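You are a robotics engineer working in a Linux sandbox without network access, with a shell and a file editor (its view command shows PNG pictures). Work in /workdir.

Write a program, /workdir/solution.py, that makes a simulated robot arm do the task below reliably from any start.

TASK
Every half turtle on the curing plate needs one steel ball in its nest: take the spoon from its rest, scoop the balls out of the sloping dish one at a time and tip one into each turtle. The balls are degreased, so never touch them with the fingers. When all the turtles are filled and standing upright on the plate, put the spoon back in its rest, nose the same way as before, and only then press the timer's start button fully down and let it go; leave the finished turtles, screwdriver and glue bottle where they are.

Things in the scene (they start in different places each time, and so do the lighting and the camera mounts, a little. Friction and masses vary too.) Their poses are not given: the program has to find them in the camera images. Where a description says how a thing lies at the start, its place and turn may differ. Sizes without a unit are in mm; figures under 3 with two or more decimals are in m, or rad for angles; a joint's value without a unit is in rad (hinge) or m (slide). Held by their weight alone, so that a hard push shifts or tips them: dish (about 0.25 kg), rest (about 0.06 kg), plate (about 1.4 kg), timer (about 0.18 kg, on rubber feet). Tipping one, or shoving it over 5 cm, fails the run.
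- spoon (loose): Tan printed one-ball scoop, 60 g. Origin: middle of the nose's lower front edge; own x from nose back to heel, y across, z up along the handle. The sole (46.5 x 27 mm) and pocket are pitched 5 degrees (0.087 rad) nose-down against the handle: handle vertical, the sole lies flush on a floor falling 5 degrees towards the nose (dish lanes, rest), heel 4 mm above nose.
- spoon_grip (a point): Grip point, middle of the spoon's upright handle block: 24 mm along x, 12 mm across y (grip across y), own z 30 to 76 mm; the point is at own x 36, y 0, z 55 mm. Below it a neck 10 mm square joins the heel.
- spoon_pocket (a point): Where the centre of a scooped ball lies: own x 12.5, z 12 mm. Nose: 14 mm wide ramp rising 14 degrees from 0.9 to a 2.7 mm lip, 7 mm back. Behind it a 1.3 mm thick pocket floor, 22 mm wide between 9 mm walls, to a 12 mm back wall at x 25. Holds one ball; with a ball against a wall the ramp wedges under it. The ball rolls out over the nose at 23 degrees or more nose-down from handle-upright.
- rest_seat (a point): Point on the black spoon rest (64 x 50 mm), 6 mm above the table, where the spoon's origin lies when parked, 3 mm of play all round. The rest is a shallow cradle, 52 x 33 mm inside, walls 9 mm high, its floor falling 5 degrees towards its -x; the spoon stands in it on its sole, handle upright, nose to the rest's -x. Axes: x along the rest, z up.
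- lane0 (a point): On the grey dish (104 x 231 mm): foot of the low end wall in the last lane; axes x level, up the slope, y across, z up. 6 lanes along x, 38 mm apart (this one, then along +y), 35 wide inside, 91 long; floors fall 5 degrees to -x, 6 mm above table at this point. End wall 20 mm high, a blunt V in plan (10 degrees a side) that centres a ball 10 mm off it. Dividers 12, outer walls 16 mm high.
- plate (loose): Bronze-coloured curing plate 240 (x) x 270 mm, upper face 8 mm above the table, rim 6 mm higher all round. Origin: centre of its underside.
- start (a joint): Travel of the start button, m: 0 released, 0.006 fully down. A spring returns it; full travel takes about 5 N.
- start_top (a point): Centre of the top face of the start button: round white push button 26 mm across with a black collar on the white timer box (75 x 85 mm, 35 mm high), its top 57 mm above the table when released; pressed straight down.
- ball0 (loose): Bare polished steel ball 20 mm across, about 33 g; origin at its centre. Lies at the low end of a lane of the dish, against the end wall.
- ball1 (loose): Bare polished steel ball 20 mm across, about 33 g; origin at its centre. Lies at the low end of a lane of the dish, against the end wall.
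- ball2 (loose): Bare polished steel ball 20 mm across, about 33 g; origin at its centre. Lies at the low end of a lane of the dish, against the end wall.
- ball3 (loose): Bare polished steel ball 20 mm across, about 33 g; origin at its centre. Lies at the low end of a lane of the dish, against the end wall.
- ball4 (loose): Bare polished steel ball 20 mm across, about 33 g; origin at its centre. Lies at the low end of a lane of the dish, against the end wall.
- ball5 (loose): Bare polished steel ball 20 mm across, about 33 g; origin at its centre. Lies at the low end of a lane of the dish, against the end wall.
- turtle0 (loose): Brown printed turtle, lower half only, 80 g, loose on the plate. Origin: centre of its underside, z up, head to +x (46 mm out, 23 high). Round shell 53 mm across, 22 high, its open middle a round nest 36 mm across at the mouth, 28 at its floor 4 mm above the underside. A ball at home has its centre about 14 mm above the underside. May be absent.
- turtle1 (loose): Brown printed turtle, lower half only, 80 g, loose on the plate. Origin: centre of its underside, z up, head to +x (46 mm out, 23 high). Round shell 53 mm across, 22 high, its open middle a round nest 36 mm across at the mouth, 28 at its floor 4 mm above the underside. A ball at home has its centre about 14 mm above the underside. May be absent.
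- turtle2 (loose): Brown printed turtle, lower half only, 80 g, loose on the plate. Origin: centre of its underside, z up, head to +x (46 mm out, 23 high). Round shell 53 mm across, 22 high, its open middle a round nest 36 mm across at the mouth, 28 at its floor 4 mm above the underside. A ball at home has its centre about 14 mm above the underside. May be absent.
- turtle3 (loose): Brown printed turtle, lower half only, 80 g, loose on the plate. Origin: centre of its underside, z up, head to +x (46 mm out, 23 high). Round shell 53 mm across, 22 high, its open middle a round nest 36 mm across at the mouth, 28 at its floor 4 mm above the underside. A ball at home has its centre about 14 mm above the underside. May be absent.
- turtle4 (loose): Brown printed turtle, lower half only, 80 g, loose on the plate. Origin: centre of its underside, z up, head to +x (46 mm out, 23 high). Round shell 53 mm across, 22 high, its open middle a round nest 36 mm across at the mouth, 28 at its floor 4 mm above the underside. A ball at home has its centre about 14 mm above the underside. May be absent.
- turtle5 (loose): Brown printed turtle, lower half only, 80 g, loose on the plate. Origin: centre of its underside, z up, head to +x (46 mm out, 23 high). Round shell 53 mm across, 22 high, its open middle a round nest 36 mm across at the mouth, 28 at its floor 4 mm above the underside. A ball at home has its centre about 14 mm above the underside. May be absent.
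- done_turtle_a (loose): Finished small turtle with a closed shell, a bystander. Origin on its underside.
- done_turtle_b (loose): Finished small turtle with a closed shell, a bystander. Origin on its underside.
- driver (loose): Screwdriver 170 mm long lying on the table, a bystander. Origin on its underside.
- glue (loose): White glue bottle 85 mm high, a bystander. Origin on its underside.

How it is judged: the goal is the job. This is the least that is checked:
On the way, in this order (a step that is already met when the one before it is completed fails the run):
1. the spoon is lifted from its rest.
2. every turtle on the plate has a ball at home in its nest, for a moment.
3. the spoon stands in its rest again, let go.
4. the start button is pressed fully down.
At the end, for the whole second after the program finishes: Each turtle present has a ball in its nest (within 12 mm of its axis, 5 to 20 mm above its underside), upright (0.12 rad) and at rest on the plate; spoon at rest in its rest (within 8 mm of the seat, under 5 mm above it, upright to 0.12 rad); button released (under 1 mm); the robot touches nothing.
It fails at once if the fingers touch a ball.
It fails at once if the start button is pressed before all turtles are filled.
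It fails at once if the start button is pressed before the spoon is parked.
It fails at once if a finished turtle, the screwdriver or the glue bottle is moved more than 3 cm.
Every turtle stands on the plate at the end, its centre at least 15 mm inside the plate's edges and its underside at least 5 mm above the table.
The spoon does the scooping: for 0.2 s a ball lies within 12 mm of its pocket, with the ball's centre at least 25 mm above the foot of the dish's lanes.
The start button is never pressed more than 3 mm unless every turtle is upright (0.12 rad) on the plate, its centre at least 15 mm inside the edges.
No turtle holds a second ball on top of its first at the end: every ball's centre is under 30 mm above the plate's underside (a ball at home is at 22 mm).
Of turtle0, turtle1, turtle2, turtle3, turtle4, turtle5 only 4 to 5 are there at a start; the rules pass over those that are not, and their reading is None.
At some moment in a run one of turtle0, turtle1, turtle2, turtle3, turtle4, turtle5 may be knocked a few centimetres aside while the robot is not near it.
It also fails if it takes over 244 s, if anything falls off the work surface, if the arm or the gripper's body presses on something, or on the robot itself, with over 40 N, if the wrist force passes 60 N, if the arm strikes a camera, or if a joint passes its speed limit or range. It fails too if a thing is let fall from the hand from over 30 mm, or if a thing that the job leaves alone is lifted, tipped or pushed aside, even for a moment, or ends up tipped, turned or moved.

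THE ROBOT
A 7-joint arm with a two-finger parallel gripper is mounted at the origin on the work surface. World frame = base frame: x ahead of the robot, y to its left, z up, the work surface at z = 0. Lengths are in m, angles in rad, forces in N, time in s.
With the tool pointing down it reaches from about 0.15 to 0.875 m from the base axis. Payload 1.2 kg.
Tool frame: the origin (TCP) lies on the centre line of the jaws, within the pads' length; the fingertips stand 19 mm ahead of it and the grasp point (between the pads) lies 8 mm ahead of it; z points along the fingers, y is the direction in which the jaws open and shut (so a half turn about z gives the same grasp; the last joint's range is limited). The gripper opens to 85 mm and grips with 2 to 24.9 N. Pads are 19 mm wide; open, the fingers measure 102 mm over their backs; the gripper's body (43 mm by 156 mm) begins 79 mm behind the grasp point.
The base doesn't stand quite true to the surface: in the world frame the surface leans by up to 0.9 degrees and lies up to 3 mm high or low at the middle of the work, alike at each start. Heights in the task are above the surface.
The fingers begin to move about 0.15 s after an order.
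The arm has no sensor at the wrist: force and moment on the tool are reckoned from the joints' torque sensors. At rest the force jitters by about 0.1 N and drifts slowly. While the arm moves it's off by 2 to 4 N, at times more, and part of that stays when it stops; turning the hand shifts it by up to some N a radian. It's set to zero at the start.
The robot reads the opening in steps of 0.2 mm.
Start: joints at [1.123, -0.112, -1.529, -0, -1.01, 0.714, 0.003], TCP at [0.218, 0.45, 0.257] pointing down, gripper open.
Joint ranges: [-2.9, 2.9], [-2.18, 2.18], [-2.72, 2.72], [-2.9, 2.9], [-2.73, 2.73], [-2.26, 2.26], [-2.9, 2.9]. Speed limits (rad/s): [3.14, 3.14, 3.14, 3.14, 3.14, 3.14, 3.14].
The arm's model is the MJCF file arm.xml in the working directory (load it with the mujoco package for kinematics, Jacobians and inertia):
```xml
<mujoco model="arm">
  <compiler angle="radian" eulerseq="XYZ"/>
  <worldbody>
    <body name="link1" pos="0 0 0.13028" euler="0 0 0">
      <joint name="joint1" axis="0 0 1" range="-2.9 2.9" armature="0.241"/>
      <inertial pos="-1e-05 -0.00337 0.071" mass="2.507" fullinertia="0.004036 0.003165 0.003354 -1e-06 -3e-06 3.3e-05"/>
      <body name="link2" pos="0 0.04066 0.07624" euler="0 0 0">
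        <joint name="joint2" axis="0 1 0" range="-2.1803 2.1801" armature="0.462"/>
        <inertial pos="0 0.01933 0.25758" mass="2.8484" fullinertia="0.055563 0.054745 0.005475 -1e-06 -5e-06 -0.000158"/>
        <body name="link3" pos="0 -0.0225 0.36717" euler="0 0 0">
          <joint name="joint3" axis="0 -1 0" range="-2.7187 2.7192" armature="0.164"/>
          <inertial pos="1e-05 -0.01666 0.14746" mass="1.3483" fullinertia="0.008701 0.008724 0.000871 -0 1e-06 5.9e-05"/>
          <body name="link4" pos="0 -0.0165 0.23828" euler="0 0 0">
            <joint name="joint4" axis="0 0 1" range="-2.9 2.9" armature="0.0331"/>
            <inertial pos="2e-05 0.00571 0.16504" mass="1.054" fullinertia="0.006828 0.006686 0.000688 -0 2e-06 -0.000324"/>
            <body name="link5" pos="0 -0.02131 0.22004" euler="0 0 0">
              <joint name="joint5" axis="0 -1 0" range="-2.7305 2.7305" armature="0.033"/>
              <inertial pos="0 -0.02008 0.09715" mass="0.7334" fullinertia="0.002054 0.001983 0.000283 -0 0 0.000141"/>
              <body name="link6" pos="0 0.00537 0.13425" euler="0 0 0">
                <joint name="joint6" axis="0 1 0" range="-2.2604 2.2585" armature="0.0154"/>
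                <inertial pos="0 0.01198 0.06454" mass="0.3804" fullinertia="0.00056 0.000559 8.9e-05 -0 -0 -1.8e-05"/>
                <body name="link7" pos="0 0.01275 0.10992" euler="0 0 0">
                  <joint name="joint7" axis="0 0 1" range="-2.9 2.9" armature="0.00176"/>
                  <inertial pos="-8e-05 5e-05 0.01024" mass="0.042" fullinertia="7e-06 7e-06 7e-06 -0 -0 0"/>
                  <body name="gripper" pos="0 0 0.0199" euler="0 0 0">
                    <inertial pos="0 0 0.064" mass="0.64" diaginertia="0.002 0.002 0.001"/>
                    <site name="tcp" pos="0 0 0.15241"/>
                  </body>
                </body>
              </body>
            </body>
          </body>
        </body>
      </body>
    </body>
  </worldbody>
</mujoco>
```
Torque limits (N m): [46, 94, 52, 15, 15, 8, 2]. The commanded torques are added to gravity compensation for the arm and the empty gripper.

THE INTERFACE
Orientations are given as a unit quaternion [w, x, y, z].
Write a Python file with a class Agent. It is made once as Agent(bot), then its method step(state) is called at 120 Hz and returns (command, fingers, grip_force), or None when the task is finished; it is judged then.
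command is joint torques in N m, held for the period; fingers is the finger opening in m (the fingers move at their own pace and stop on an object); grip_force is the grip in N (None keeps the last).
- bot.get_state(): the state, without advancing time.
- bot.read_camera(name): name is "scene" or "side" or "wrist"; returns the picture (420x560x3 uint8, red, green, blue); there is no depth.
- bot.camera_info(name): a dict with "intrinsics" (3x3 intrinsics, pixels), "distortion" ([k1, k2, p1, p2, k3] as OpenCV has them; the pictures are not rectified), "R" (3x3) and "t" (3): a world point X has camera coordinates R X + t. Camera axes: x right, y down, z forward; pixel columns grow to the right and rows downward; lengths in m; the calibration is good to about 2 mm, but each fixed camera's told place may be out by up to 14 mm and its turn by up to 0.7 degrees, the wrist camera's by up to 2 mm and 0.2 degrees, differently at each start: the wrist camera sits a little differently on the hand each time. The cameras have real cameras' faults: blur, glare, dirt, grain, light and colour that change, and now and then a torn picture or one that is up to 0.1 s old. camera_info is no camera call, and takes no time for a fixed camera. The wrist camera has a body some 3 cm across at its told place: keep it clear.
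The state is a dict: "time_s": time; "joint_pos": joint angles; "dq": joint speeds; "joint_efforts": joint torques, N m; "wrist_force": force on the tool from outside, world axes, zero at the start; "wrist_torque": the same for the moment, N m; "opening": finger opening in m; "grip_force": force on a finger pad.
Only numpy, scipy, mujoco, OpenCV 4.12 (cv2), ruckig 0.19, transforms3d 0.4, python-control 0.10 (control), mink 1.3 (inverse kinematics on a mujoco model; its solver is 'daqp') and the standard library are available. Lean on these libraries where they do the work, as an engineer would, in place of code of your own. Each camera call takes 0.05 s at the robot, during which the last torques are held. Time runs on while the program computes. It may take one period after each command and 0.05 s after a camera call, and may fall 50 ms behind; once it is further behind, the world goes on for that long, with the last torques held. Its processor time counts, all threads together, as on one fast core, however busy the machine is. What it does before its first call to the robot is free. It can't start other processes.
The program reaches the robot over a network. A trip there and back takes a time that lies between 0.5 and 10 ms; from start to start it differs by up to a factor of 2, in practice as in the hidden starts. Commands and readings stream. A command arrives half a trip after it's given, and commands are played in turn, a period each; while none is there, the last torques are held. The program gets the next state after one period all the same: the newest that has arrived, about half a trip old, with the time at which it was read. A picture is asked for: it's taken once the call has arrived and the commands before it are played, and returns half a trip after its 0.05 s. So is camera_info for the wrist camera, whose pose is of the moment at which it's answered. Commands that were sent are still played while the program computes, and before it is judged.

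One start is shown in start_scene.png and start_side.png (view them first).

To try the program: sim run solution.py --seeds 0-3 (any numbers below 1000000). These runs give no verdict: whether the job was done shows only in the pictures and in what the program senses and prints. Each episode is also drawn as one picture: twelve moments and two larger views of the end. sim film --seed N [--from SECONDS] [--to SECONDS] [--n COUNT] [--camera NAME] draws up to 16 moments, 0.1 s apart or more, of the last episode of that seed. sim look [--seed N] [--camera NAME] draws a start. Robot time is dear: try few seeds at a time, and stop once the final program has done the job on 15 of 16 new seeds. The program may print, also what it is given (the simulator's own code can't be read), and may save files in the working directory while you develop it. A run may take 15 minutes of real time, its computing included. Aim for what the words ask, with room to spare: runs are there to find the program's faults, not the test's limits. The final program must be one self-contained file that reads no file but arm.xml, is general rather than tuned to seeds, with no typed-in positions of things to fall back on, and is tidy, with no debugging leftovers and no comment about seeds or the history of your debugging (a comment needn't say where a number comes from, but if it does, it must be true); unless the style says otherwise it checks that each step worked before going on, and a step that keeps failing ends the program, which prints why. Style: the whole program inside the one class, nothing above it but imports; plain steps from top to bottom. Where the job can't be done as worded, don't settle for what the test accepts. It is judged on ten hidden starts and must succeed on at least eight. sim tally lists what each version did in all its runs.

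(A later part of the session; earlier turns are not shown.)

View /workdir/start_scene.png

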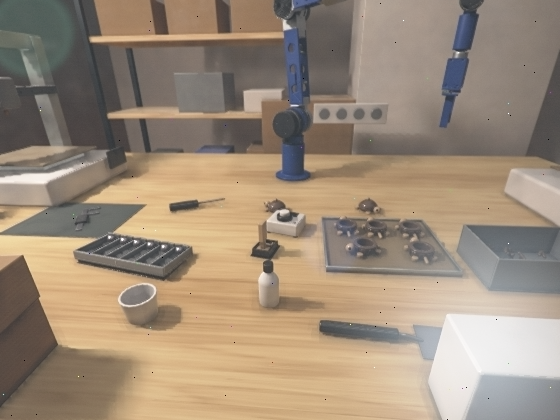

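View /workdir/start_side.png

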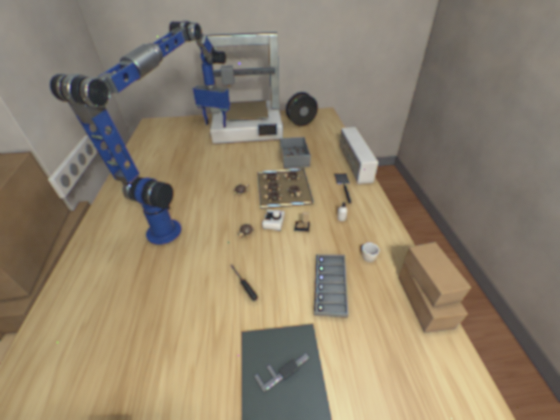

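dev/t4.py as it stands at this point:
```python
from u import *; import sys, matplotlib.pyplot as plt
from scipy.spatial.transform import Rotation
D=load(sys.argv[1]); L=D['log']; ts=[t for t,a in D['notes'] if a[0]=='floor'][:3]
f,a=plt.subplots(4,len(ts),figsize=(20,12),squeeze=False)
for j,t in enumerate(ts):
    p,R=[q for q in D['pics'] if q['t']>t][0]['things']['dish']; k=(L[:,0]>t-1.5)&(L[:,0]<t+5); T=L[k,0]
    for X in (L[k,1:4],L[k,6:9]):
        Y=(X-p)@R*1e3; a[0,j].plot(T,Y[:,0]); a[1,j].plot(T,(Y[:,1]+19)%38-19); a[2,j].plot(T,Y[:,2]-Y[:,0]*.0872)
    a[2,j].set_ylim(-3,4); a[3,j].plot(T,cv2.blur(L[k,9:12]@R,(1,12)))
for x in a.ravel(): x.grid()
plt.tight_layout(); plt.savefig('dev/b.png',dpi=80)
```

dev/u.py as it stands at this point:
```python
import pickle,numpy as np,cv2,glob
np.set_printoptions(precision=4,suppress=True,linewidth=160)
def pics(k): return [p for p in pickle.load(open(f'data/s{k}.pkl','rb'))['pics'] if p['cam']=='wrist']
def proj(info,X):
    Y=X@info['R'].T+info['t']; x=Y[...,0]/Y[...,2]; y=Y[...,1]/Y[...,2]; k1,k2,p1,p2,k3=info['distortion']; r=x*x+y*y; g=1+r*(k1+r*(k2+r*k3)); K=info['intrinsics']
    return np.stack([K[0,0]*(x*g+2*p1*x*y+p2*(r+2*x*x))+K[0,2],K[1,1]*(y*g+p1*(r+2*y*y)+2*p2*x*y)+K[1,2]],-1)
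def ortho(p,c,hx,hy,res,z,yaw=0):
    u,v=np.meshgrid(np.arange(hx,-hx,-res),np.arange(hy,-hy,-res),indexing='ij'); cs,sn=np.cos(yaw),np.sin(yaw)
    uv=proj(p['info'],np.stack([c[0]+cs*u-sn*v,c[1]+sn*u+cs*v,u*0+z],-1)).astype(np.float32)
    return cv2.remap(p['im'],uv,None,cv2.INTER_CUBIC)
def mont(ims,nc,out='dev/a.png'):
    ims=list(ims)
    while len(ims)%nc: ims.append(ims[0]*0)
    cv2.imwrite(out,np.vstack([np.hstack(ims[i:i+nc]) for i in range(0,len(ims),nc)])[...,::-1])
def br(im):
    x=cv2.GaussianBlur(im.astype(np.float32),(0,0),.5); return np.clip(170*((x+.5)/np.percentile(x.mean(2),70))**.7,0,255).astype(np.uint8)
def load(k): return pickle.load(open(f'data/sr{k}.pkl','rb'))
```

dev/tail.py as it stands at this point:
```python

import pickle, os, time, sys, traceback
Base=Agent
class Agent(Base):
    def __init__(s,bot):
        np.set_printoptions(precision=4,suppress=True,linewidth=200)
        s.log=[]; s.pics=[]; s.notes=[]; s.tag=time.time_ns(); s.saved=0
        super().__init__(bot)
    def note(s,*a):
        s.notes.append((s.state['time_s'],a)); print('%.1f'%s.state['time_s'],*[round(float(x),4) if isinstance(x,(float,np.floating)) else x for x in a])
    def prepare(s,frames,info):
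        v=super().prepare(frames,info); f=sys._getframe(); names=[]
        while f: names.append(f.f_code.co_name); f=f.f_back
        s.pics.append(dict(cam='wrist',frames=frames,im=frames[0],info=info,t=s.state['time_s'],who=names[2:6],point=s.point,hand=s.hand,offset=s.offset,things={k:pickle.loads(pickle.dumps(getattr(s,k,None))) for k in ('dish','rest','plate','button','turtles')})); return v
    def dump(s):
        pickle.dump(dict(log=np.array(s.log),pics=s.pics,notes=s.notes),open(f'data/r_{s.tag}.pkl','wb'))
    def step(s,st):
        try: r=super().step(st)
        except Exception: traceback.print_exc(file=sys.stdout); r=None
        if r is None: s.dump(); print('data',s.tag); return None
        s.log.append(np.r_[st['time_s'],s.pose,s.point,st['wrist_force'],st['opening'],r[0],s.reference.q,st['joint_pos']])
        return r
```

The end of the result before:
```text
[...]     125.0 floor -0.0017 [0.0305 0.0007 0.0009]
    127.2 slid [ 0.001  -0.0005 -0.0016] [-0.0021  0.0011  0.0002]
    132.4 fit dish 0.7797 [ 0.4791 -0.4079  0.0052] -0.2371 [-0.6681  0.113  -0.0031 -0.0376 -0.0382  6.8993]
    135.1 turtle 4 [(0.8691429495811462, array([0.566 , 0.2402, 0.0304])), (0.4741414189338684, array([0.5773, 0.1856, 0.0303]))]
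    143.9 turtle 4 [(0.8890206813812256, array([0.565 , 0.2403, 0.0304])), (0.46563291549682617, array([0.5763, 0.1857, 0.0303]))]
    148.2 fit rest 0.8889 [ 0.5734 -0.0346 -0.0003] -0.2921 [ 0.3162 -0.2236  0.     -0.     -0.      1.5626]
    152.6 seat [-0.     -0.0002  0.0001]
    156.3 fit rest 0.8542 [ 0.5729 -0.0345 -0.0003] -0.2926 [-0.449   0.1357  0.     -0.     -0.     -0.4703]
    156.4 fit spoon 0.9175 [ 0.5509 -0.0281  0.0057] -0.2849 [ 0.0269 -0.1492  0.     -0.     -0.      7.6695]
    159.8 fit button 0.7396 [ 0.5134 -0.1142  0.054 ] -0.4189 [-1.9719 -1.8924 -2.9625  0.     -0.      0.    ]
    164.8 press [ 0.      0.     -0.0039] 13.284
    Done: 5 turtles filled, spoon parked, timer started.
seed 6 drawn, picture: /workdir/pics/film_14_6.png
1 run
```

```bash
cd /workdir; export PYTHONPATH=dev:$PYTHONPATH; rm data/r_*; sed -i "s/frames=frames,im=frames\[0\]/im=np.maximum(np.minimum(frames[0],frames[1]),np.minimum(np.maximum(frames[0],frames[1]),frames[2]))/; s/log=np.array(s.log)/log=np.array(s.log,np.float32)/" dev/tail.py; python dev/t4.py 1; python -c "
from u import *
P=load(1)['pics']; mont([br(p['im']) for p in P[5:21]],4)"
```

View /workdir/dev/a.png

View /workdir/dev/b.png

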